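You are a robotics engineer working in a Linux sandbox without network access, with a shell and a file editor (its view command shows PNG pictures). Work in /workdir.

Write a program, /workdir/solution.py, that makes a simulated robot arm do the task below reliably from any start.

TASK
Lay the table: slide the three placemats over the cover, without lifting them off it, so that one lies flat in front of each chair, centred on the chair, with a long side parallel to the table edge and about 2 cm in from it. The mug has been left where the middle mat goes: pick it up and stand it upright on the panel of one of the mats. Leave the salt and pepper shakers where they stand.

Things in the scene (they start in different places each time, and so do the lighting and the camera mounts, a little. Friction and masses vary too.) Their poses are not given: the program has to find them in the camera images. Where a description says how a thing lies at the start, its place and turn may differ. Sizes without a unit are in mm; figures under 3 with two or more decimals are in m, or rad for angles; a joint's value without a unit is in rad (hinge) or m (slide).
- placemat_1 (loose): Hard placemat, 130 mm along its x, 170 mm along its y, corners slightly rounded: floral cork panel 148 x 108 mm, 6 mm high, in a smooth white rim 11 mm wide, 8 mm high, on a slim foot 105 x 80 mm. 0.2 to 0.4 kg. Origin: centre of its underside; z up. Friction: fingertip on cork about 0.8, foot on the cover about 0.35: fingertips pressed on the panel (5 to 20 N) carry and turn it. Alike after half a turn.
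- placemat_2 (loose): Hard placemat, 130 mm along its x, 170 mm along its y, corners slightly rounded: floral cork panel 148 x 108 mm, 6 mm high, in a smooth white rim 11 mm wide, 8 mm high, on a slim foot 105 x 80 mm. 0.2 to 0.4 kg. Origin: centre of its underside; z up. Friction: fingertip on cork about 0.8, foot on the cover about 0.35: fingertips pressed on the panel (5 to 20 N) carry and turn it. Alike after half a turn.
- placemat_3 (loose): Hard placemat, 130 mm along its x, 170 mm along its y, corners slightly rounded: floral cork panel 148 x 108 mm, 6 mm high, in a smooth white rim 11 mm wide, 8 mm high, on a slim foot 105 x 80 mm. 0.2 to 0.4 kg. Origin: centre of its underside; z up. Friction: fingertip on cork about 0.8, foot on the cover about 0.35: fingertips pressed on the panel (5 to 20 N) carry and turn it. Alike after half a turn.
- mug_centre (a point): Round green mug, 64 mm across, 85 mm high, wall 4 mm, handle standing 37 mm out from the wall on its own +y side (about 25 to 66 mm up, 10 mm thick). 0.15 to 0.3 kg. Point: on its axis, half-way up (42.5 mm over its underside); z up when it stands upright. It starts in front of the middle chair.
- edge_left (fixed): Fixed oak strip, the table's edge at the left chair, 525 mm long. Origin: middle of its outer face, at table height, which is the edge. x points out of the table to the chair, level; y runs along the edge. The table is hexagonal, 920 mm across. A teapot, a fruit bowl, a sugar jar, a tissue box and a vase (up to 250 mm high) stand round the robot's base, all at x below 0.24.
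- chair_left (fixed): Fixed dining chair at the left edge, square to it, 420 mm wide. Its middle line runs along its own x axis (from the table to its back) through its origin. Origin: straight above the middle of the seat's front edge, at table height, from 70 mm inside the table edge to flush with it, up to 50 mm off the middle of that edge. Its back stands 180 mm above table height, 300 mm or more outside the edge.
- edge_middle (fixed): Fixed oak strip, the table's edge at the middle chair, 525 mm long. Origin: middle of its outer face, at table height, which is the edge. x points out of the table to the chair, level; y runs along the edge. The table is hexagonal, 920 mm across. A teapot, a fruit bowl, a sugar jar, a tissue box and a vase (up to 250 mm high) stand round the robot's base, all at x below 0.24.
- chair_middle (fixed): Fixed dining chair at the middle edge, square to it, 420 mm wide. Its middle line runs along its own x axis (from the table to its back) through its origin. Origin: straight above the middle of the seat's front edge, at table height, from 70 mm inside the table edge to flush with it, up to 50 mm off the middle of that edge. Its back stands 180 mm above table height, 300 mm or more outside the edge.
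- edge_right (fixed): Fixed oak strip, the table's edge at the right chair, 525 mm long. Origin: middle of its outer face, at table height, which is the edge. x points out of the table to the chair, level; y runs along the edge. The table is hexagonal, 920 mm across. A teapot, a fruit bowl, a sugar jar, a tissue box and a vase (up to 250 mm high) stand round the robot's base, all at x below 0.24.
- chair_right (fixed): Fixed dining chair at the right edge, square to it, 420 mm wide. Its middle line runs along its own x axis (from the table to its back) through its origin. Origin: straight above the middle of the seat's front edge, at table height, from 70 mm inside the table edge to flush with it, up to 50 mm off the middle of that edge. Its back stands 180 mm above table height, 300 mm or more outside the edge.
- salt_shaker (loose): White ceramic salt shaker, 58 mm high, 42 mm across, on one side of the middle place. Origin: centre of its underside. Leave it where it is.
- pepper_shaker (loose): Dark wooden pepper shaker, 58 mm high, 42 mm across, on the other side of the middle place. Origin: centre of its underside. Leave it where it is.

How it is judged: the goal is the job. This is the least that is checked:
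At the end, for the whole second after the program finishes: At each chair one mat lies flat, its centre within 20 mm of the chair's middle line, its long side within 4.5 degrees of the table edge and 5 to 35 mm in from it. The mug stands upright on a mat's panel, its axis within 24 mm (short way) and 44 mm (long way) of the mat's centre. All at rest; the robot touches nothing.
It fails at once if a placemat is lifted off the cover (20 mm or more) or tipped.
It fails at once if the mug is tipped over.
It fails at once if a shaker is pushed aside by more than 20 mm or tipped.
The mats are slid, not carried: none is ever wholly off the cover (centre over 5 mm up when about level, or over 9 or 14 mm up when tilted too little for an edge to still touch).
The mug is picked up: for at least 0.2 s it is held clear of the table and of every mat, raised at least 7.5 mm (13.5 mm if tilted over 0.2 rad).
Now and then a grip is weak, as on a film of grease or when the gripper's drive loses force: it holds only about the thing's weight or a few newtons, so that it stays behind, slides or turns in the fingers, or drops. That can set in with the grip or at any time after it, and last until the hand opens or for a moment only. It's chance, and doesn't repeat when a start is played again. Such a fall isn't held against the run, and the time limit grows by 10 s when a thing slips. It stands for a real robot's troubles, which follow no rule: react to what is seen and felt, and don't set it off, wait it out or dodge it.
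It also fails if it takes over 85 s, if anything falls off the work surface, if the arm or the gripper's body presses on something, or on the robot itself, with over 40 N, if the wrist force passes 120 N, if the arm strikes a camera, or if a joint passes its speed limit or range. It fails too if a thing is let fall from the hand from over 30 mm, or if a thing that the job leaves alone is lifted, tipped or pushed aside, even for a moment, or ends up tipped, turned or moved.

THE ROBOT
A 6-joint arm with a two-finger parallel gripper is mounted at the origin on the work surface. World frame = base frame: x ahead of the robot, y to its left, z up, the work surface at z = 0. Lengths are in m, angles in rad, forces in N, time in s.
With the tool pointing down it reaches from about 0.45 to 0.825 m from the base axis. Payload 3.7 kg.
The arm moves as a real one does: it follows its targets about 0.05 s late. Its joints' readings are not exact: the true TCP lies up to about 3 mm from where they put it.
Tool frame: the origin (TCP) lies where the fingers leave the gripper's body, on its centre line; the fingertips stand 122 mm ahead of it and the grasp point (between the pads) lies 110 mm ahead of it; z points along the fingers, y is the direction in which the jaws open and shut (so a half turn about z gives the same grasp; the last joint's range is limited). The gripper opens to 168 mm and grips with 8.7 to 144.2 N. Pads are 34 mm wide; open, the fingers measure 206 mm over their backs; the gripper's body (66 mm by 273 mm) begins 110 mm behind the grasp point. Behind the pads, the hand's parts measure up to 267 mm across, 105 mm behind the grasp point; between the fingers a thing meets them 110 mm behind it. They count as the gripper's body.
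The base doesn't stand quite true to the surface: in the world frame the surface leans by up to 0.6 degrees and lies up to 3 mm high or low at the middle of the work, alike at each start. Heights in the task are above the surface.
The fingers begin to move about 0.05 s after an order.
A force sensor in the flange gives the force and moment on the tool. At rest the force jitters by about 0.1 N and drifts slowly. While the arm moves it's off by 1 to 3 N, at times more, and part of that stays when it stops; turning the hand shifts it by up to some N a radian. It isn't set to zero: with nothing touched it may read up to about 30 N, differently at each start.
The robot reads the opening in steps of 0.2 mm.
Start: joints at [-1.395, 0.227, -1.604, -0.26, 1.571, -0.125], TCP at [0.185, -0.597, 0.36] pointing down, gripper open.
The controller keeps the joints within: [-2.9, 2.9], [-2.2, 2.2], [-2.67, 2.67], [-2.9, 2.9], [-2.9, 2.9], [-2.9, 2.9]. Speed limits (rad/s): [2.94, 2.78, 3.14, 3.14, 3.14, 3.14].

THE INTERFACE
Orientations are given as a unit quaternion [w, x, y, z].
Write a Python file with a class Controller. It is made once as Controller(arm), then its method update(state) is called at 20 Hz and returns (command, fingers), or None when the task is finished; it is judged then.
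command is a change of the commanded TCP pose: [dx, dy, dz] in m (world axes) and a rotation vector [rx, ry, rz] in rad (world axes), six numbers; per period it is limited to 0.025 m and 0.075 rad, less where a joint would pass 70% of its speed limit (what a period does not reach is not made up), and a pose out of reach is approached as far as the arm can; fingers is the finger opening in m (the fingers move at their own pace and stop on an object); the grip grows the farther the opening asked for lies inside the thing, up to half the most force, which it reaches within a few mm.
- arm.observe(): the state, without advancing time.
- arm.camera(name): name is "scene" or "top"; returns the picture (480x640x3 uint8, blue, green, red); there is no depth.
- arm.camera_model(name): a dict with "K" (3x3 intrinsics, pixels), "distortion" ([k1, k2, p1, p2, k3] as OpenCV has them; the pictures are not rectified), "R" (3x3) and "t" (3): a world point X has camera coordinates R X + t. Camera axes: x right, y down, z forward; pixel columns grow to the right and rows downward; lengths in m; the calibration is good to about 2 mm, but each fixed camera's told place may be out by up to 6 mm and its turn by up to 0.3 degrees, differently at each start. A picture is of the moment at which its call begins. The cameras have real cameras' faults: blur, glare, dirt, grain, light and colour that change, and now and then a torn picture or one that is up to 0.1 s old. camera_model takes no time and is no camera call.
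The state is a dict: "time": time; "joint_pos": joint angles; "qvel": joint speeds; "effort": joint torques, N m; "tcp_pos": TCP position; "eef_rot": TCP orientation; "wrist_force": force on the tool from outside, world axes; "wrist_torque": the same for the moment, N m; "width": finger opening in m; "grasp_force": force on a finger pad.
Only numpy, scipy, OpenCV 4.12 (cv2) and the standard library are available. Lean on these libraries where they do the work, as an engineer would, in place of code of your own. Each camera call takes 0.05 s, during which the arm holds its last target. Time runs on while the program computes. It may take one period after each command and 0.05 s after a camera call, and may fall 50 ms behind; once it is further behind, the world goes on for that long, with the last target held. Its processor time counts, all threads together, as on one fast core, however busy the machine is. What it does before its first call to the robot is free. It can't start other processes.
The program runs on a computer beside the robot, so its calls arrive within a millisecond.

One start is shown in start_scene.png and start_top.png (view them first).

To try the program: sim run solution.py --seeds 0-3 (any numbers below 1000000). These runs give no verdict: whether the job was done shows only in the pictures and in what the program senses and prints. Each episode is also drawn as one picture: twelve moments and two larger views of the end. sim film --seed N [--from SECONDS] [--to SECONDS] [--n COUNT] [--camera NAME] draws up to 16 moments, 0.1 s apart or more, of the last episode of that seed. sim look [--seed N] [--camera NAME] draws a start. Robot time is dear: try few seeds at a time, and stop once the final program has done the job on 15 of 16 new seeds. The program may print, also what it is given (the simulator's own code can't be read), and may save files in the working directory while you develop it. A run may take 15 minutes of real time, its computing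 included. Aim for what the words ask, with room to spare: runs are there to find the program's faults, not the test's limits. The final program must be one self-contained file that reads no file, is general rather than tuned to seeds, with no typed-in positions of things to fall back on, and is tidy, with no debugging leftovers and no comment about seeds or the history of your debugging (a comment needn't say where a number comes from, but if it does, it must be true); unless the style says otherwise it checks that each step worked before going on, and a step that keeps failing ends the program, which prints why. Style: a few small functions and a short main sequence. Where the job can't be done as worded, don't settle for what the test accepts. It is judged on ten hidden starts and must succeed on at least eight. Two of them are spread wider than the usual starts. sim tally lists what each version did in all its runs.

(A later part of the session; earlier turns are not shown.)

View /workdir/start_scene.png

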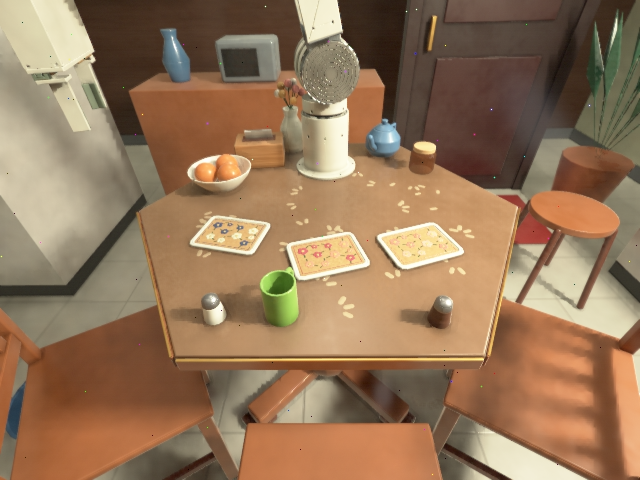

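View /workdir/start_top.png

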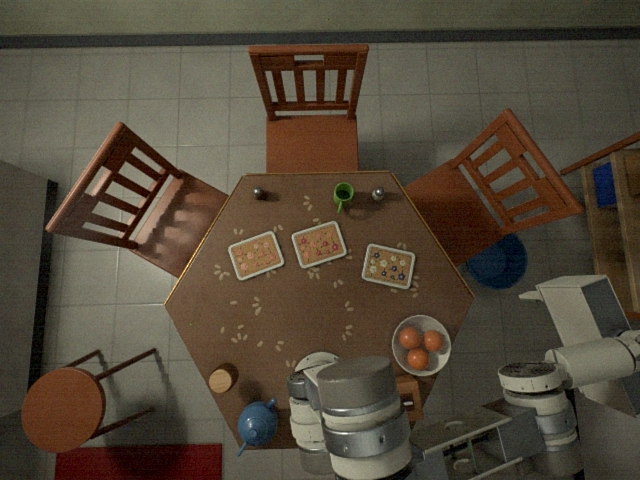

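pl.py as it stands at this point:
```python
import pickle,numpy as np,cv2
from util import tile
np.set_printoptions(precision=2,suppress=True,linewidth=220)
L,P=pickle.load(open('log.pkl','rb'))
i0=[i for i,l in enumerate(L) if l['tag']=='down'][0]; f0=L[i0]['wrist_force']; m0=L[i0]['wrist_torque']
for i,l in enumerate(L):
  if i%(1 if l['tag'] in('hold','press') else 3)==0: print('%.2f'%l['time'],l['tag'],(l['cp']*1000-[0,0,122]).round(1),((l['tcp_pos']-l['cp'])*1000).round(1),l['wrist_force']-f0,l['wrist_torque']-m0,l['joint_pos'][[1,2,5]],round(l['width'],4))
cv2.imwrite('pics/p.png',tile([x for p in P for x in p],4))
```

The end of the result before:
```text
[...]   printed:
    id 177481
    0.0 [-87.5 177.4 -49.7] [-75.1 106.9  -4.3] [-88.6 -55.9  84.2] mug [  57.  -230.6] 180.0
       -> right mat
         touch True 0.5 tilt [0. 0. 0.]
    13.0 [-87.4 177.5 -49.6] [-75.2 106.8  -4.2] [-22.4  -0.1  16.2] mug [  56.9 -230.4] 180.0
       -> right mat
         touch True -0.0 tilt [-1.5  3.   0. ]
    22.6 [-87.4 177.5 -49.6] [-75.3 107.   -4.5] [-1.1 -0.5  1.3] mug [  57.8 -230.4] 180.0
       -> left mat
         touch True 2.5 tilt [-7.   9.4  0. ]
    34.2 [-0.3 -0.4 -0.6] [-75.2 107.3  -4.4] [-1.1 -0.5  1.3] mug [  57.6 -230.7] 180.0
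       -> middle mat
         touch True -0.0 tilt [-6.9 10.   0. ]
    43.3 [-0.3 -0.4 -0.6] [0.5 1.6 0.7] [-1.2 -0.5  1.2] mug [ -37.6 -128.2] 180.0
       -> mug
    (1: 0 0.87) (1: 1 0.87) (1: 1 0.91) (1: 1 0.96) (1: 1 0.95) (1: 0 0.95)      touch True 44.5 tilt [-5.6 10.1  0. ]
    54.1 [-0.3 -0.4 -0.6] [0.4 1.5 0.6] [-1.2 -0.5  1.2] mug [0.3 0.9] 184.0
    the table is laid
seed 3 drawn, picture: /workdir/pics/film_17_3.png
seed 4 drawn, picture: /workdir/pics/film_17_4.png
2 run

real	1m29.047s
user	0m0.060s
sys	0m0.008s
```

```bash
cd /workdir; cat > pl.py <<'E'
import pickle,numpy as np,sys
np.set_printoptions(precision=2,suppress=True,linewidth=220)
L,P=pickle.load(open('logs/%s.pkl'%sys.argv[1],'rb'))
for l in L:
  if float(sys.argv[2])<l['time']<float(sys.argv[3]) and round(l['time']*20)%int(sys.argv[4])==0:
    f,m=l['w'][:3],l['w'][3:]; h=l['pose'][2]; ax=np.array([np.cos(h),np.sin(h),0]); ay=np.cross([0,0,1],ax); mm=m+np.cross([0,0,.3],f)
    print('%.2f'%l['time'],l['tag'],'%.2f'%(l['z']*1e3),'%.1f'%((l['tcp_pos'][2]-.122)*1e3),'h%.2f'%h,f,'un %.2f pitch %.2f mz %.2f'%(mm@ax,mm@ay,m[2]),l['tilt'][:2]*1e3,'%.4f %.0f'%(l['width'],l['grasp_force']))
E
python3 pl.py 177481 4.3 11 1
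```

View /workdir/pics/film_17_4.png

```text
4.33  125.00 126.3 h0.42 [-13.41  -1.28  -5.89] un -1.09 pitch -3.50 mz -0.12 [0. 0.] 0.0881 0
4.38  125.00 126.0 h0.42 [-13.81  -1.45  -5.7 ] un -1.10 pitch -3.62 mz -0.13 [0. 0.] 0.0881 0
4.43  125.00 125.9 h0.42 [-13.63  -1.73  -5.41] un -1.04 pitch -3.59 mz -0.13 [0. 0.] 0.0881 0
4.48  125.00 125.9 h0.42 [-13.92  -2.01  -5.39] un -1.01 pitch -3.69 mz -0.12 [0. 0.] 0.0881 0
4.53  125.00 125.9 h0.42 [-13.72  -1.88  -5.38] un -1.01 pitch -3.64 mz -0.13 [0. 0.] 0.0881 0
4.58  124.06 125.9 h0.42 [-13.83  -1.96  -5.31] un -1.02 pitch -3.66 mz -0.11 [0. 0.] 0.0881 0
4.63  121.25 126.0 h0.42 [-13.48  -1.71  -5.15] un -1.00 pitch -3.54 mz -0.13 [0. 0.] 0.0881 0
4.68  116.69 126.0 h0.42 [-13.38  -2.1   -4.43] un -0.89 pitch -3.56 mz -0.13 [0. 0.] 0.0881 0
4.73  110.51 124.6 h0.42 [-13.01  -2.18  -2.53] un -0.87 pitch -3.48 mz -0.13 [0. 0.] 0.0881 0
4.78  102.95 120.9 h0.42 [-13.62  -2.62  -1.7 ] un -0.81 pitch -3.69 mz -0.13 [0. 0.] 0.0881 0
4.83  94.24 114.8 h0.42 [-12.91  -1.42  -2.22] un -1.04 pitch -3.34 mz -0.13 [0. 0.] 0.0881 0
4.88  84.69 107.0 h0.42 [-13.42  -1.42  -3.3 ] un -1.09 pitch -3.47 mz -0.14 [0. 0.] 0.0881 0
4.93  74.62 97.9 h0.42 [-14.31  -1.7   -4.17] un -1.11 pitch -3.75 mz -0.15 [0. 0.] 0.0881 0
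4.98  64.38 87.9 h0.42 [-14.18  -1.59  -4.48] un -1.14 pitch -3.71 mz -0.14 [0. 0.] 0.0881 0
5.03  54.31 77.4 h0.42 [-14.03  -1.41  -5.26] un -1.16 pitch -3.66 mz -0.13 [0. 0.] 0.0881 0
5.08  44.76 66.5 h0.42 [-13.24   0.34  -5.14] un -1.55 pitch -3.23 mz -0.13 [0. 0.] 0.0881 0
5.13  36.05 55.8 h0.42 [-13.29  -0.69  -5.43] un -1.28 pitch -3.36 mz -0.13 [0. 0.] 0.0881 0
5.18  28.49 45.5 h0.42 [-13.45  -1.64  -6.25] un -1.06 pitch -3.52 mz -0.11 [0. 0.] 0.0881 0
5.23  22.31 35.9 h0.42 [-13.04  -2.14  -7.52] un -0.87 pitch -3.47 mz -0.12 [0. 0.] 0.0881 0
5.28  17.75 27.5 h0.42 [-13.68  -1.32  -6.35] un -1.18 pitch -3.55 mz -0.12 [0. 0.] 0.0881 0
5.33  14.94 20.6 h0.42 [-13.48  -2.27  -6.86] un -0.89 pitch -3.62 mz -0.13 [0. 0.] 0.0881 0
5.38  14.00 15.3 h0.42 [-14.33  -1.64  -7.14] un -1.19 pitch -3.77 mz -0.13 [0. 0.] 0.0881 0
5.43  14.00 12.0 h0.42 [-14.15  -1.22  -7.75] un -1.27 pitch -3.67 mz -0.12 [0. 0.] 0.0881 0
5.48  14.00 11.0 h0.42 [-13.72  -1.49  -7.43] un -1.09 pitch -3.57 mz -0.12 [0. 0.] 0.0881 0
5.53  14.00 12.1 h0.42 [-13.74  -1.57  -6.99] un -1.09 pitch -3.58 mz -0.12 [0. 0.] 0.0881 0
5.58  14.00 14.0 h0.42 [-13.19  -1.09  -4.76] un -1.18 pitch -3.39 mz -0.12 [0. 0.] 0.0881 0
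5.63  14.00 15.8 h0.42 [-13.23  -1.6   -4.6 ] un -1.06 pitch -3.47 mz -0.13 [0. 0.] 0.0881 0
5.68  13.50 16.8 h0.42 [0. 0. 0.] un 0.00 pitch 0.00 mz 0.00 [0. 0.] 0.0881 0
5.73  13.00 17.0 h0.42 [-0.02 -0.18 -0.76] un 0.08 pitch -0.02 mz -0.00 [0. 0.] 0.0881 0
5.78  12.50 17.0 h0.42 [-0.12  0.01 -0.24] un 0.01 pitch -0.04 mz -0.01 [0. 0.] 0.0881 0
5.83  12.00 16.4 h0.42 [-0.11 -0.46 -0.12] un 0.12 pitch -0.08 mz -0.00 [0. 0.] 0.0881 0
5.88  11.50 15.3 h0.42 [-0.56 -0.26 -0.57] un 0.02 pitch -0.20 mz -0.01 [0. 0.] 0.0881 0
5.93  11.00 14.2 h0.42 [-0.5  -0.2  -0.85] un 0.02 pitch -0.14 mz -0.00 [0. 0.] 0.0881 0
5.98  10.50 13.2 h0.42 [-0.07 -0.36 -0.71] un 0.11 pitch -0.06 mz -0.01 [0. 0.] 0.0881 0
6.03  10.00 12.3 h0.42 [ 0.18 -0.23 -0.88] un 0.11 pitch 0.01 mz 0.01 [0. 0.] 0.0881 0
6.08  9.50 11.7 h0.42 [-0.02 -0.14 -0.68] un 0.04 pitch -0.02 mz -0.01 [0. 0.] 0.0881 0
6.13  9.00 11.2 h0.42 [ 0.04  0.02 -0.72] un 0.00 pitch 0.01 mz -0.01 [0. 0.] 0.0881 0
6.18  8.50 10.7 h0.42 [ 0.04 -0.27 -0.41] un 0.09 pitch -0.01 mz 0.01 [0. 0.] 0.0881 0
6.23  8.00 10.1 h0.42 [-0.01 -0.32 -0.47] un 0.10 pitch -0.04 mz 0.01 [0. 0.] 0.0881 0
6.28  7.50 9.6 h0.42 [-0.62 -0.46 -0.26] un 0.06 pitch -0.21 mz -0.01 [0. 0.] 0.0881 0
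6.33  7.00 9.0 h0.42 [-0.58 -0.35 -0.27] un 0.04 pitch -0.18 mz -0.01 [0. 0.] 0.0881 0
6.38  6.50 8.5 h0.42 [ 0.1  -0.67 -0.32] un 0.20 pitch -0.03 mz 0.01 [0. 0.] 0.0881 0
6.43  6.00 8.0 h0.42 [-0.39 -0.66 -0.61] un 0.12 pitch -0.19 mz 0.01 [0. 0.] 0.0881 0
6.48  5.50 7.4 h0.42 [-0.38 -0.28 -0.56] un 0.05 pitch -0.14 mz -0.01 [0. 0.] 0.0881 0
6.53  5.00 6.9 h0.42 [-0.01 -0.35 -0.41] un 0.10 pitch -0.04 mz -0.00 [0. 0.] 0.0881 0
6.58  4.50 6.4 h0.42 [-0.42 -0.15 -0.39] un 0.00 pitch -0.13 mz -0.01 [0. 0.] 0.0881 0
6.63  4.00 5.9 h0.42 [-0.2  -0.54 -0.27] un 0.12 pitch -0.12 mz -0.01 [0. 0.] 0.0881 0
6.68  3.50 5.4 h0.42 [-0.3  -0.34 -0.35] un 0.04 pitch -0.12 mz 0.01 [0. 0.] 0.0881 0
6.73  3.00 4.9 h0.42 [ 0.08  0.1  -0.49] un -0.01 pitch 0.03 mz -0.00 [0. 0.] 0.0881 0
6.78  2.50 4.4 h0.42 [-0.14 -0.17 -0.53] un 0.04 pitch -0.05 mz 0.00 [0. 0.] 0.0881 0
6.83  2.00 3.9 h0.42 [ 0.11 -0.11 -0.49] un 0.06 pitch 0.01 mz -0.01 [0. 0.] 0.0881 0
6.88  1.50 3.4 h0.42 [ 0.24 -0.13 -0.45] un 0.06 pitch 0.05 mz 0.01 [0. 0.] 0.0881 0
6.93  1.00 2.9 h0.42 [ 0.4   0.11 -0.31] un 0.03 pitch 0.13 mz -0.01 [0. 0.] 0.0881 0
6.98  0.50 2.4 h0.42 [ 0.01 -0.04  1.69] un 0.27 pitch 0.08 mz 0.00 [0. 0.] 0.0881 1
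7.03 press 0.62 2.2 h0.42 [-5.87  5.13 25.6 ] un 1.28 pitch 0.10 mz 0.09 [1.09 0.49] 0.0881 13
7.08 press 0.88 2.2 h0.42 [-8.48  7.25 40.43] un 1.99 pitch 0.24 mz 0.14 [2.19 0.99] 0.0881 21
7.13 press 1.08 2.2 h0.42 [-6.36  4.71 33.84] un 1.69 pitch 0.14 mz 0.09 [3.28 1.48] 0.0881 17
7.18 press 1.08 2.2 h0.42 [ 0.89 -1.56 14.31] un 0.96 pitch 0.18 mz 0.01 [4.37 1.98] 0.0881 7
7.23 press 0.99 2.3 h0.42 [ 1.72 -2.17  5.27] un 0.45 pitch 0.06 mz -0.01 [4.98 2.25] 0.0879 3
7.28 press 0.91 2.2 h0.42 [ 1.92 -2.04  5.54] un 0.49 pitch 0.12 mz -0.01 [5.65 2.55] 0.0879 3
7.33 press 0.86 2.1 h0.42 [ 1.17 -0.76  8.7 ] un 0.37 pitch 0.17 mz -0.01 [6.15 2.78] 0.0879 5
7.38 press 0.90 2.1 h0.42 [-2.53  3.4  16.14] un -0.04 pitch 0.15 mz -0.03 [6.04 2.73] 0.0879 8
7.43 press 0.94 2.1 h0.42 [-3.23  4.32 17.92] un -0.25 pitch 0.20 mz -0.00 [5.7  2.58] 0.0879 9
7.48 press 0.92 2.1 h0.41 [-1.66  1.52 12.56] un -0.14 pitch 0.03 mz 0.12 [5.51 2.5 ] 0.0879 6
7.53 press 0.84 2.1 h0.40 [-0.46  0.54  5.84] un -0.16 pitch 0.04 mz 0.08 [5.3  2.41] 0.0879 3
7.58 press 0.75 2.1 h0.38 [-1.17  0.85  4.79] un -0.24 pitch -0.10 mz 0.07 [4.96 2.28] 0.0879 3
7.63 press 0.67 2.1 h0.36 [-1.65  1.12  5.51] un -0.27 pitch -0.08 mz 0.08 [4.59 2.13] 0.0879 3
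7.68 press 0.62 2.1 h0.34 [-1.87  0.97  8.93] un -0.02 pitch 0.06 mz 0.09 [4.56 2.12] 0.0879 5
7.73 press 0.58 2.1 h0.31 [-2.63  0.9  10.79] un 0.20 pitch -0.01 mz 0.11 [4.85 2.22] 0.0879 6
7.78 press 0.57 2.0 h0.29 [-2.86  1.02 12.86] un 0.23 pitch 0.01 mz 0.13 [5.19 2.32] 0.0879 7
7.83 press 0.53 2.0 h0.25 [-2.06  1.   10.26] un -0.09 pitch 0.04 mz 0.11 [5.05 2.28] 0.0879 6
7.88 press 0.47 2.1 h0.22 [-0.03  0.63  7.85] un -0.20 pitch 0.38 mz 0.06 [4.76 2.22] 0.0879 4
7.93 press 0.40 2.1 h0.18 [-1.28  2.42  7.08] un -0.69 pitch -0.15 mz 0.05 [3.74 2.03] 0.0879 4
7.98 press 0.33 2.0 h0.15 [-1.51  2.31  7.03] un -0.63 pitch -0.20 mz 0.06 [2.8  1.89] 0.0879 4
8.03 press 0.29 2.0 h0.10 [-1.9   1.22  9.11] un -0.42 pitch -0.10 mz 0.08 [2.18 1.83] 0.0879 5
8.08 press 0.27 2.0 h0.06 [-4.04  0.38 12.7 ] un 0.33 pitch -0.24 mz 0.15 [2.67 1.86] 0.0879 7
8.13 press 0.29 1.9 h0.02 [-4.93  1.   16.29] un 0.38 pitch -0.21 mz 0.19 [3.23 1.86] 0.0879 9
8.18 press 0.28 1.9 h-0.03 [-3.38 -0.35 12.74] un 0.24 pitch -0.22 mz 0.13 [3.59 1.85] 0.0879 7
8.23 press 0.24 1.9 h-0.08 [-1.49  0.6   9.93] un -0.35 pitch -0.13 mz 0.06 [3.06 1.89] 0.0879 5
8.28 press 0.19 2.0 h-0.13 [-0.72  1.9   8.51] un -0.42 pitch -0.27 mz 0.07 [2.43 1.97] 0.0879 4
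8.33 press 0.13 2.0 h-0.18 [-0.92  3.41  8.31] un -0.68 pitch -0.46 mz 0.09 [1.43 2.15] 0.0879 5
8.38 press 0.09 1.9 h-0.23 [-2.7   2.75 10.24] un -0.33 pitch -0.72 mz 0.05 [0.95 2.26] 0.0879 6
8.43 press 0.07 1.9 h-0.28 [-2.96  2.95 11.97] un -0.43 pitch -0.67 mz 0.02 [0.33 2.44] 0.0879 6
8.48 press 0.06 1.9 h-0.33 [-3.28  3.39 12.91] un -0.51 pitch -0.78 mz 0.03 [-0.39  2.69] 0.0879 7
8.53 press 0.03 1.8 h-0.38 [-4.12  1.83 10.98] un -0.08 pitch -0.85 mz 0.02 [-0.5   2.73] 0.0879 6
8.58 press -0.02 1.8 h-0.43 [-4.47 -0.76  9.41] un 0.15 pitch -0.63 mz 0.10 [-0.3   2.63] 0.0879 5
8.63 press -0.05 1.7 h-0.48 [-4.93 -0.64 10.32] un 0.09 pitch -0.55 mz 0.10 [-0.18  2.57] 0.0879 6
8.68 press -0.08 1.7 h-0.53 [-4.2   0.   10.81] un -0.22 pitch -0.45 mz 0.10 [-0.47  2.74] 0.0881 6
8.73 press -0.12 1.7 h-0.57 [-4.45 -0.02 10.58] un -0.21 pitch -0.46 mz 0.10 [-0.73  2.91] 0.0881 6
8.78 press -0.14 1.7 h-0.62 [-4.4   0.5  11.72] un -0.37 pitch -0.50 mz 0.12 [-1.18  3.23] 0.0881 6
8.83 press -0.17 1.6 h-0.66 [-5.29  0.72 10.95] un -0.29 pitch -0.72 mz 0.12 [-1.52  3.5 ] 0.0881 6
8.88 press -0.19 1.6 h-0.71 [-5.32  0.2  11.92] un -0.14 pitch -0.58 mz 0.12 [-1.68  3.64] 0.0881 6
8.93 press -0.21 1.5 h-0.75 [-4.85  0.54 11.74] un -0.36 pitch -0.49 mz 0.13 [-2.08  4.  ] 0.0881 6
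8.98 press -0.24 1.5 h-0.78 [-5.11  0.29 11.31] un -0.23 pitch -0.45 mz 0.13 [-2.32  4.24] 0.0881 6
9.03 press -0.26 1.5 h-0.82 [-5.97 -0.14 11.93] un 0.03 pitch -0.50 mz 0.15 [-2.29  4.21] 0.0881 6
9.08 press -0.27 1.4 h-0.85 [-6.28 -0.15 13.41] un 0.09 pitch -0.50 mz 0.15 [-2.2  4.1] 0.0881 6
9.13 press -0.27 1.4 h-0.89 [-6.12 -0.68 13.75] un 0.11 pitch -0.26 mz 0.16 [-2.09  3.97] 0.0881 7
9.18 press -0.28 1.4 h-0.91 [-7.52  0.76 13.37] un 0.16 pitch -0.81 mz 0.15 [-1.95  3.79] 0.0881 7
9.23 press -0.29 1.4 h-0.94 [-6.2  -0.54 12.78] un 0.05 pitch -0.22 mz 0.16 [-1.9   3.72] 0.0881 7
9.28 press -0.30 1.4 h-0.96 [-6.23 -0.12 12.42] un -0.07 pitch -0.27 mz 0.17 [-1.96  3.81] 0.0881 7
9.33 press -0.31 1.4 h-0.98 [-6.84  0.48 13.81] un -0.06 pitch -0.47 mz 0.16 [-2.01  3.89] 0.0881 7
9.38 press -0.31 1.4 h-1.00 [-7.38  0.42 13.63] un 0.08 pitch -0.52 mz 0.15 [-1.95  3.79] 0.0881 7
9.43 press -0.32 1.3 h-1.01 [-7.77  0.86 13.26] un 0.09 pitch -0.68 mz 0.16 [-1.88  3.68] 0.0881 7
9.48 press -0.32 1.3 h-1.02 [-7.08  0.57 14.11] un -0.06 pitch -0.43 mz 0.15 [-1.93  3.76] 0.0881 7
9.53 press -0.31 1.3 h-1.03 [-7.6   0.36 14.65] un 0.08 pitch -0.42 mz 0.18 [-1.87  3.66] 0.0881 8
9.58 press -0.31 1.3 h-1.04 [-7.33  0.19 14.5 ] un 0.04 pitch -0.35 mz 0.18 [-1.84  3.61] 0.0881 8
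9.63 press -0.30 1.3 h-1.04 [-7.15  0.7  14.26] un -0.07 pitch -0.42 mz 0.17 [-1.89  3.7 ] 0.0881 8
9.68 press -0.30 1.3 h-1.05 [-7.54  0.46 14.49] un 0.04 pitch -0.42 mz 0.18 [-1.86  3.64] 0.0881 8
9.73 press -0.30 1.3 h-1.05 [-7.78  0.17 14.01] un 0.14 pitch -0.38 mz 0.17 [-1.75  3.46] 0.0881 7
9.78 press -0.30 1.3 h-1.05 [-7.64  0.26 13.72] un 0.13 pitch -0.41 mz 0.18 [-1.66  3.3 ] 0.0881 7
9.83 press -0.31 1.3 h-1.05 [-7.61  0.2  13.35] un 0.12 pitch -0.46 mz 0.20 [-1.57  3.14] 0.0881 7
9.88 press -0.31 1.3 h-1.05 [-7.61  0.12 13.58] un 0.14 pitch -0.44 mz 0.20 [-1.46  2.96] 0.0881 7
9.93  0.64 1.3 h-1.05 [-7.57  0.3  13.52] un 0.10 pitch -0.47 mz 0.22 [-1.46  2.96] 0.0881 7
9.98  3.47 1.3 h-1.05 [-5.64 -2.04 12.39] un 0.19 pitch -0.27 mz 0.33 [-1.46  2.96] 0.0881 7
10.03  8.08 1.4 h-1.05 [-3.57 -2.74  3.03] un 0.84 pitch -0.33 mz 0.31 [-1.46  2.96] 0.0881 2
10.08  14.35 2.0 h-1.05 [-4.07  0.25 -3.09] un 0.96 pitch -0.69 mz 0.24 [-1.46  2.96] 0.0881 0
10.13  22.07 5.0 h-1.05 [-3.82  0.06 -3.36] un 0.90 pitch -0.60 mz 0.21 [-1.46  2.96] 0.0881 0
10.18  31.02 10.6 h-1.05 [-4.21  0.62 -2.95] un 0.89 pitch -0.79 mz 0.22 [-1.46  2.96] 0.0881 0
10.23  40.91 18.5 h-1.05 [-3.68  1.58 -2.74] un 0.61 pitch -0.98 mz 0.23 [-1.46  2.96] 0.0881 0
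10.28  51.46 28.2 h-1.05 [-3.59 -0.32 -2.39] un 0.87 pitch -0.51 mz 0.23 [-1.46  2.96] 0.0881 0
10.33  62.34 39.0 h-1.05 [-4.24 -0.52 -2.29] un 1.09 pitch -0.55 mz 0.22 [-1.46  2.96] 0.0881 0
10.38  73.22 50.4 h-1.05 [-3.32  0.43 -1.99] un 0.70 pitch -0.66 mz 0.23 [-1.46  2.96] 0.0881 0
10.43  83.77 62.1 h-1.05 [-4.08  0.69 -1.  ] un 0.87 pitch -0.83 mz 0.22 [-1.46  2.96] 0.0881 0
10.48  93.67 73.7 h-1.05 [-4.28 -0.17 -1.5 ] un 1.04 pitch -0.63 mz 0.22 [-1.46  2.96] 0.0881 0
10.53  102.62 84.9 h-1.05 [-3.96 -0.72 -1.07] un 1.04 pitch -0.44 mz 0.23 [-1.46  2.96] 0.0881 0
10.58  110.34 95.4 h-1.05 [-3.36 -0.66 -1.1 ] un 0.88 pitch -0.37 mz 0.22 [-1.46  2.96] 0.0881 0
10.63  116.61 104.8 h-1.05 [-4.58 -0.92 -0.28] un 1.23 pitch -0.49 mz 0.23 [-1.46  2.96] 0.0881 0
10.68  121.22 112.9 h-1.05 [-4.34 -0.56  1.16] un 1.11 pitch -0.52 mz 0.21 [-1.46  2.96] 0.0881 0
10.73  124.05 119.5 h-1.05 [-3.67 -1.31  0.3 ] un 1.06 pitch -0.23 mz 0.21 [-1.46  2.96] 0.0881 0
10.78  125.00 124.3 h-1.05 [-3.73 -0.64  0.38] un 0.97 pitch -0.42 mz 0.23 [-1.46  2.96] 0.0881 0
10.83  125.00 127.1 h-1.04 [-3.31 -0.48  0.99] un 0.82 pitch -0.40 mz 0.20 [-1.46  2.96] 0.0881 0
10.88  125.00 127.7 h-1.04 [-3.96 -0.6   1.06] un 1.01 pitch -0.52 mz 0.22 [-1.46  2.96] 0.0881 0
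10.93  125.00 127.1 h-1.03 [-3.72 -0.68 -0.28] un 0.88 pitch -0.49 mz 0.20 [-1.46  2.96] 0.0914 0
10.98  125.00 126.0 h-1.02 [-3.34 -1.14 -0.49] un 0.83 pitch -0.38 mz 0.21 [-1.46  2.96] 0.0976 0
```

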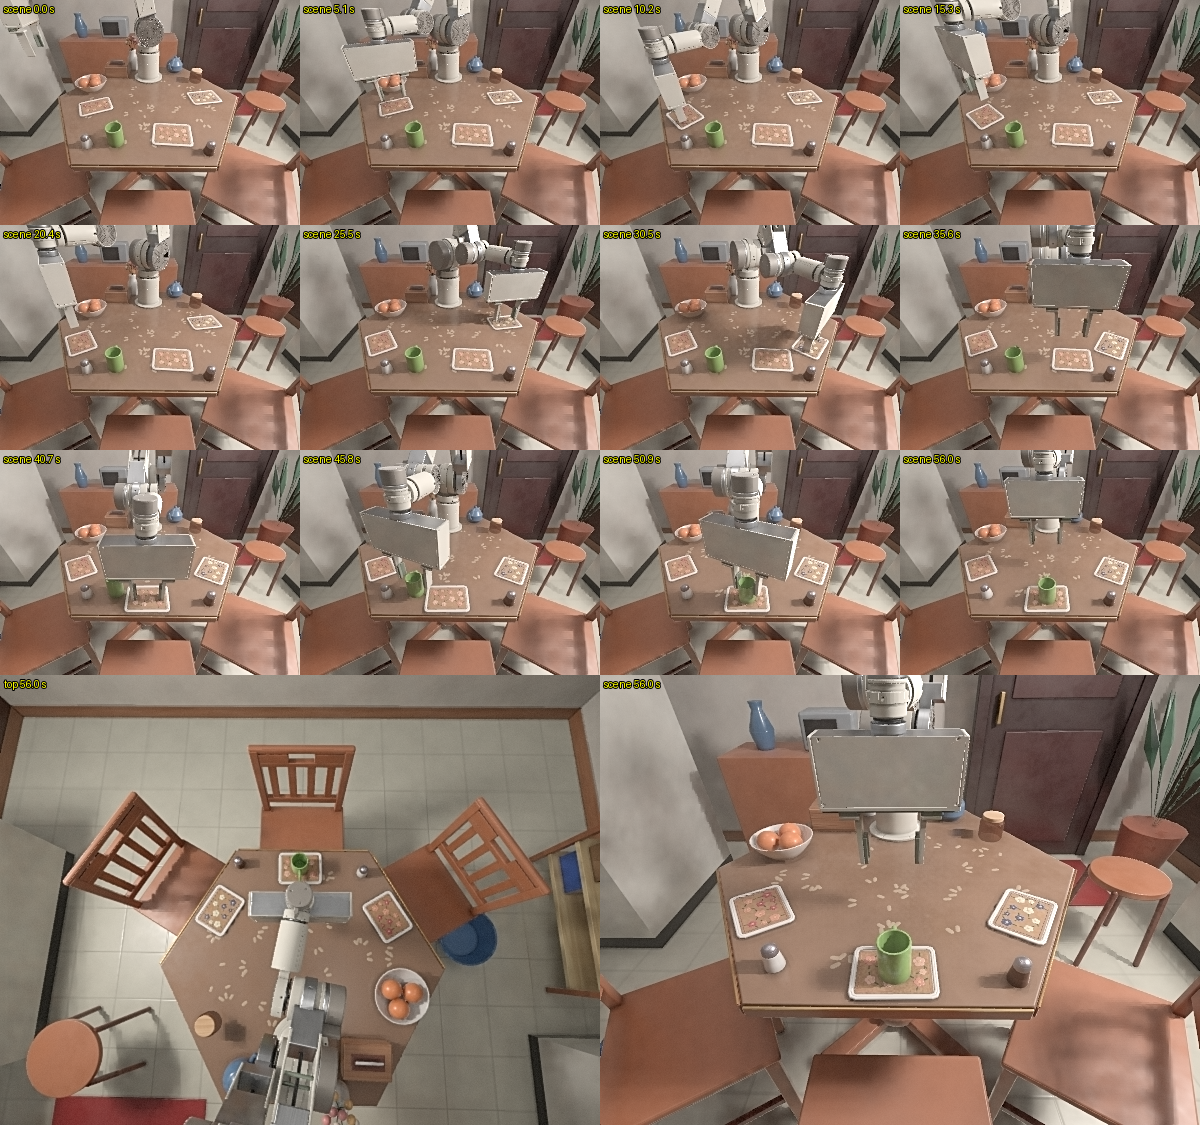

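```bash
cd /workdir; cat > b.py <<'E'
import pickle,numpy as np,sys,glob
np.set_printoptions(precision=2,suppress=True,linewidth=220)
for f in glob.glob('logs/*.pkl'):
  L,P=pickle.load(open(f,'rb'))
  S=[l for l in L if l['grasp_force']==0 and l['z']>.012]
  h=np.array([l['pose'][2] for l in S]); h=np.array([l['joint_pos'][0]-l['joint_pos'][5] for l in S]); W=np.array([np.r_[l['wrist_force'],l['wrist_torque']] for l in S]); t=np.array([l['time'] for l in S]); v=np.array([abs(l['qvel']).max() for l in S])
  A=np.c_[h*0+1,np.cos(h),np.sin(h)]; c=np.linalg.lstsq(A,W,rcond=None)[0]; r=W-A@c
  print(f); print(c); print('res',r.std(0),'slow',r[v<.08].std(0))
  last=-9
  for i in np.where(v<.08)[0]:
    if t[i]-last>1.2: last=t[i]; j=(abs(t-t[i]-.2)<.25)&(v<.08); print('  %.1f h%.2f'%(t[i],h[i]),W[j].mean(0),r[j].mean(0))
E
python3 b.py; python3 pl.py 71564 6.7 10.5 2
```

```text
logs/71564.pkl
[[ 6.08 -1.4   0.12 -0.02 -0.09  0.  ]
 [-0.13  1.49  0.26  0.04 -0.02  0.01]
 [-0.86 -0.21  0.    0.02  0.   -0.05]]
res [0.73 0.81 0.97 0.07 0.06 0.01] slow [0.33 0.52 0.56 0.05 0.03 0.01]
  0.0 h-1.27 [ 7.16 -0.08  0.56 -0.01 -0.09  0.07] [0.29 0.68 0.37 0.01 0.01 0.01]
  1.4 h-1.27 [ 6.64 -0.88  0.52 -0.05 -0.04  0.05] [-0.22 -0.12  0.33 -0.03  0.06 -0.  ]
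  4.2 h-0.08 [ 5.94  0.04  0.24  0.03 -0.07  0.01] [-0.08 -0.06 -0.14  0.    0.03 -0.  ]
  5.5 h-0.07 [ 6.11 -0.09  0.48  0.   -0.09  0.01] [ 0.09 -0.19  0.1  -0.02  0.02 -0.  ]
  10.6 h-1.04 [ 6.7  -0.97  0.64 -0.06 -0.09  0.04] [-0.06 -0.5   0.39 -0.05  0.01 -0.01]
  12.5 h-0.01 [ 5.86  0.09  0.23  0.07 -0.09  0.01] [-0.1   0.   -0.16  0.05  0.02  0.  ]
  15.2 h-1.02 [ 6.85 -0.15  0.31  0.   -0.09  0.05] [0.1  0.3  0.06 0.01 0.01 0.  ]
  16.4 h-1.02 [ 6.61  0.06  0.44  0.04 -0.11  0.05] [-0.14  0.5   0.19  0.05 -0.01  0.  ]
  20.4 h-1.04 [ 6.71 -1.    0.92 -0.06 -0.09  0.06] [-0.05 -0.53  0.68 -0.05  0.01  0.01]
  22.3 h-0.01 [ 5.57  0.27  0.52  0.07 -0.08  0.01] [-0.38  0.19  0.14  0.05  0.02  0.  ]
  24.6 h-0.19 [ 6.14 -0.08  0.26  0.03 -0.1   0.02] [ 0.02 -0.19 -0.12  0.01  0.    0.  ]
  25.8 h-0.19 [ 6.23  0.01  0.68  0.03 -0.11  0.03] [ 0.11 -0.1   0.31  0.01 -0.01  0.01]
  32.1 h1.05 [ 4.79  0.03  0.87  0.09 -0.08 -0.04] [-0.48  0.87  0.61  0.07  0.01  0.  ]
  34.0 h0.00 [ 6.12 -0.13  0.35 -0.03 -0.08  0.01] [ 0.16 -0.22 -0.03 -0.06  0.03 -0.  ]
  36.0 h-0.00 [ 5.76  0.03  0.52 -0.02 -0.11  0.01] [-0.2  -0.06  0.13 -0.04 -0.01 -0.  ]
  37.2 h0.00 [ 6.14  0.05  0.21  0.01 -0.09  0.02] [ 0.19 -0.04 -0.17 -0.01  0.01  0.01]
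  43.7 h0.00 [ 5.79 -0.03  0.63  0.01 -0.1   0.01] [-0.17 -0.12  0.24 -0.02  0.01 -0.  ]
  45.0 h-0.00 [ 5.33 -2.14  0.84 -0.2  -0.06  0.02] [-0.62 -2.23  0.46 -0.23  0.04  0.  ]
  46.4 h0.00 [ 5.87 -0.09  0.32  0.04 -0.08  0.  ] [-0.08 -0.18 -0.06  0.02  0.02 -0.01]
  48.3 h-0.45 [ 6.43  0.47  0.71  0.02 -0.13  0.03] [ 0.09  0.43  0.36  0.01 -0.02 -0.  ]
  49.5 h-0.45 [ 6.34  0.19  0.61  0.01 -0.11  0.03] [-0.    0.15  0.26 -0.01 -0.01  0.  ]
  53.9 h0.00 [ 5.43 -0.01  0.83  0.   -0.07  0.01] [-0.52 -0.1   0.45 -0.02  0.04  0.  ]
  55.1 h-0.00 [ 6.33  0.01  0.26  0.   -0.11  0.01] [ 0.37 -0.08 -0.12 -0.02 -0.01  0.  ]
logs/177481.pkl
[[-15.92  -0.24  -5.44  -0.01   0.47   0.03]
 [  1.37  -2.01   0.03  -0.01  -0.11  -0.1 ]
 [  2.43   1.16  -0.04   0.12  -0.04  -0.14]]
res [0.74 0.76 1.06 0.06 0.06 0.01] slow [0.36 0.46 0.64 0.05 0.04 0.01]
  0.0 h-1.27 [-17.75  -1.43  -5.4   -0.08   0.49   0.15] [ 0.09  0.51 -0.    0.04  0.01  0.02]
  1.7 h-1.27 [-17.8   -1.74  -5.31  -0.11   0.5    0.13] [ 0.03  0.2   0.09  0.01  0.03 -0.  ]
  4.3 h0.42 [-13.69  -1.72  -5.46   0.03   0.39  -0.13] [-0.02 -0.13 -0.04 -0.01  0.04 -0.  ]
  5.6 h0.43 [-13.47  -1.66  -4.93   0.01   0.38  -0.13] [ 0.19 -0.07  0.5  -0.03  0.03 -0.  ]
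  10.9 h-1.05 [-17.18  -2.43  -4.61  -0.18   0.47   0.09] [ 0.15 -0.18  0.78 -0.07  0.02 -0.01]
  12.7 h-0.01 [-14.58  -2.27  -5.34  -0.01   0.4   -0.07] [-0.03 -0.02  0.07  0.    0.03  0.01]
  15.1 h-0.76 [-16.51  -2.45  -5.55  -0.1    0.44   0.05] [ 0.09  0.04 -0.16 -0.01  0.02 -0.  ]
  16.3 h-0.76 [-16.79  -2.26  -5.19  -0.07   0.44   0.04] [-0.19  0.23  0.2   0.02  0.02 -0.01]
  20.5 h-1.05 [-17.3   -2.76  -4.41  -0.17   0.44   0.08] [ 0.03 -0.51  0.98 -0.05 -0.01 -0.01]
  22.4 h-0.01 [-14.6   -2.1   -5.42   0.02   0.38  -0.07] [-0.05  0.14 -0.02  0.03  0.02  0.  ]
  24.6 h0.19 [-14.48  -1.85  -5.65   0.02   0.38  -0.11] [-0.35  0.15 -0.23  0.01  0.03 -0.01]
  25.8 h0.18 [-14.14  -2.27  -4.96  -0.     0.34  -0.1 ] [-0.01 -0.27  0.45 -0.01 -0.01  0.  ]
  32.1 h1.05 [-13.07   0.44  -4.73   0.16   0.36  -0.14] [ 0.06  0.68  0.73  0.06 -0.01  0.  ]
  33.9 h0.01 [-14.75  -2.39  -5.38  -0.06   0.38  -0.09] [-0.2  -0.15  0.03 -0.05  0.02 -0.01]
  35.9 h-0.07 [-14.6   -2.71  -5.1   -0.01   0.34  -0.07] [ 0.13 -0.38  0.31  0.01 -0.03 -0.  ]
  37.1 h-0.08 [-14.82  -2.27  -5.74  -0.03   0.35  -0.07] [-0.09  0.06 -0.34 -0.   -0.02 -0.  ]
  41.9 h0.00 [-15.13  -2.56  -4.1   -0.01   0.4   -0.07] [-0.59 -0.32  1.3  -0.    0.04  0.01]
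  43.1 h-0.00 [-14.81  -2.54  -5.52  -0.03   0.39  -0.07] [-0.26 -0.3  -0.11 -0.01  0.03  0.  ]
  45.1 h-0.45 [-15.98  -2.49  -5.17  -0.07   0.36  -0.01] [-0.24  0.06  0.23 -0.01 -0.03 -0.01]
  46.4 h-0.45 [-15.84  -2.34  -5.47  -0.05   0.4   -0.01] [-0.1   0.21 -0.08  0.02  0.01 -0.  ]
  51.5 h-0.45 [-15.73  -2.42  -5.28  -0.06   0.38  -0.  ] [ 0.02  0.13  0.12  0.01 -0.01  0.  ]
  54.0 h-0.00 [-14.62  -2.58  -5.35  -0.02   0.39  -0.07] [-0.07 -0.33  0.06 -0.01  0.02  0.01]
6.80  1.00 2.9 h-0.07 [-0.57  0.07  0.1 ] un 0.00 pitch -0.15 mz -0.00 [0. 0.] 0.0881 0
6.90 press 0.94 2.3 h-0.07 [-3.33  2.78 14.46] un -0.82 pitch -0.01 mz -0.13 [-2.07  0.14] 0.0879 7
7.00 press 0.88 2.3 h-0.07 [-2.73  2.07 10.86] un -0.23 pitch -0.04 mz -0.04 [-3.74  0.25] 0.0879 5
7.10 press 0.80 2.3 h-0.08 [-3.53  1.52 13.02] un 0.32 pitch -0.10 mz 0.13 [-3.17  0.21] 0.0879 6
7.20 press 0.84 2.3 h-0.09 [-1.28  3.76 10.92] un -0.08 pitch -0.03 mz 0.05 [-2.96  0.19] 0.0879 5
7.30 press 0.75 2.3 h-0.12 [-1.28  3.28  8.45] un -0.26 pitch -0.09 mz 0.04 [-3.7   0.28] 0.0879 4
7.40 press 0.67 2.3 h-0.15 [-1.64  3.95 10.8 ] un -0.34 pitch -0.13 mz 0.04 [-4.65  0.41] 0.0879 6
7.50 press 0.64 2.2 h-0.18 [-0.46  4.19 12.5 ] un -0.30 pitch 0.22 mz 0.05 [-5.72  0.6 ] 0.0879 6
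7.60 press 0.61 2.2 h-0.23 [-1.58  4.32 13.15] un -0.11 pitch -0.09 mz 0.06 [-6.06  0.67] 0.0879 6
7.70 press 0.58 2.2 h-0.28 [-1.31  3.67 11.85] un -0.01 pitch -0.04 mz 0.02 [-6.13  0.69] 0.0879 6
7.80 press 0.53 2.1 h-0.33 [-1.6   2.21 11.55] un 0.31 pitch -0.03 mz 0.04 [-6.05  0.65] 0.0879 6
7.90 press 0.49 2.1 h-0.39 [-1.72  3.25 12.53] un -0.23 pitch -0.25 mz 0.04 [-6.22  0.73] 0.0879 6
8.00 press 0.43 2.0 h-0.45 [-1.37  3.05 10.32] un -0.25 pitch -0.17 mz 0.05 [-7.16  1.15] 0.0879 5
8.10 press 0.37 1.9 h-0.51 [-0.53  3.49 11.23] un -0.39 pitch 0.05 mz 0.04 [-8.01  1.61] 0.0879 6
8.20 press 0.32 1.9 h-0.57 [-1.86  3.06 11.07] un -0.00 pitch -0.19 mz 0.06 [-8.37  1.83] 0.0879 6
8.30 press 0.27 1.8 h-0.63 [-1.51  3.74 12.36] un -0.28 pitch -0.30 mz 0.05 [-9.17  2.4 ] 0.0879 6
8.40 press 0.23 1.7 h-0.69 [-1.19  2.08 11.79] un 0.13 pitch 0.13 mz 0.06 [-9.52  2.67] 0.0879 6
8.50 press 0.17 1.7 h-0.75 [-0.11  3.03 11.23] un -0.39 pitch 0.11 mz 0.06 [-10.29   3.37] 0.0879 5
8.60 press 0.11 1.6 h-0.81 [-0.31  3.58 11.7 ] un -0.37 pitch 0.04 mz 0.07 [-11.14   4.23] 0.0879 6
8.70 press 0.07 1.5 h-0.86 [-0.52  3.89 11.73] un -0.25 pitch 0.01 mz 0.06 [-11.84   5.01] 0.0879 6
8.80 press 0.02 1.5 h-0.91 [-0.95  3.89 11.72] un -0.08 pitch -0.04 mz 0.08 [-12.09   5.33] 0.0879 6
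8.90 press -0.03 1.4 h-0.95 [-0.1   3.01 11.21] un -0.18 pitch 0.27 mz 0.06 [-12.35   5.69] 0.0879 6
9.00 press -0.07 1.4 h-0.98 [ 0.36  3.03 11.97] un -0.29 pitch 0.37 mz 0.07 [-12.84   6.41] 0.0879 6
9.10 press -0.11 1.3 h-1.01 [ 0.37  4.09 12.39] un -0.38 pitch 0.19 mz 0.07 [-13.43   7.32] 0.0879 6
9.20 press -0.13 1.3 h-1.03 [-0.56  3.88 12.59] un 0.01 pitch 0.12 mz 0.07 [-13.52   7.48] 0.0879 6
9.30 press -0.15 1.3 h-1.04 [-0.64  3.83 13.22] un 0.04 pitch 0.12 mz 0.07 [-13.45   7.35] 0.0879 6
9.40 press -0.18 1.3 h-1.04 [-0.44  3.69 12.8 ] un -0.04 pitch 0.14 mz 0.07 [-13.48   7.4 ] 0.0879 6
9.50 press -0.19 1.3 h-1.04 [-0.42  3.81 13.26] un -0.11 pitch 0.17 mz 0.08 [-13.58   7.57] 0.0879 7
9.60 press -0.21 1.3 h-1.04 [-0.27  3.96 13.28] un -0.04 pitch 0.09 mz 0.13 [-13.65   7.7 ] 0.0879 7
9.70  3.57 1.3 h-1.04 [ 2.29  1.4  12.56] un 0.00 pitch 0.11 mz 0.12 [-13.65   7.7 ] 0.0879 6
9.80  14.44 2.0 h-1.04 [ 0.27  0.34 -2.26] un -0.11 pitch -0.02 mz 0.04 [-13.65   7.7 ] 0.0881 0
9.90  31.09 10.6 h-1.04 [ 0.32  0.02 -2.08] un -0.06 pitch 0.09 mz 0.03 [-13.65   7.7 ] 0.0881 0
10.00  51.52 28.3 h-1.04 [ 0.42  0.03 -2.51] un -0.08 pitch 0.07 mz 0.04 [-13.65   7.7 ] 0.0881 0
10.10  73.27 50.4 h-1.04 [ 0.99  0.72 -0.83] un -0.33 pitch -0.04 mz 0.05 [-13.65   7.7 ] 0.0881 0
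10.20  93.70 73.7 h-1.04 [0.08 0.42 0.35] un -0.05 pitch -0.09 mz 0.04 [-13.65   7.7 ] 0.0881 0
10.30  110.35 95.4 h-1.04 [-0.07 -0.7   1.36] un 0.15 pitch 0.19 mz 0.06 [-13.65   7.7 ] 0.0881 0
10.40  121.22 112.9 h-1.04 [0.44 0.78 0.61] un -0.20 pitch -0.11 mz 0.05 [-13.65   7.7 ] 0.0881 0
```

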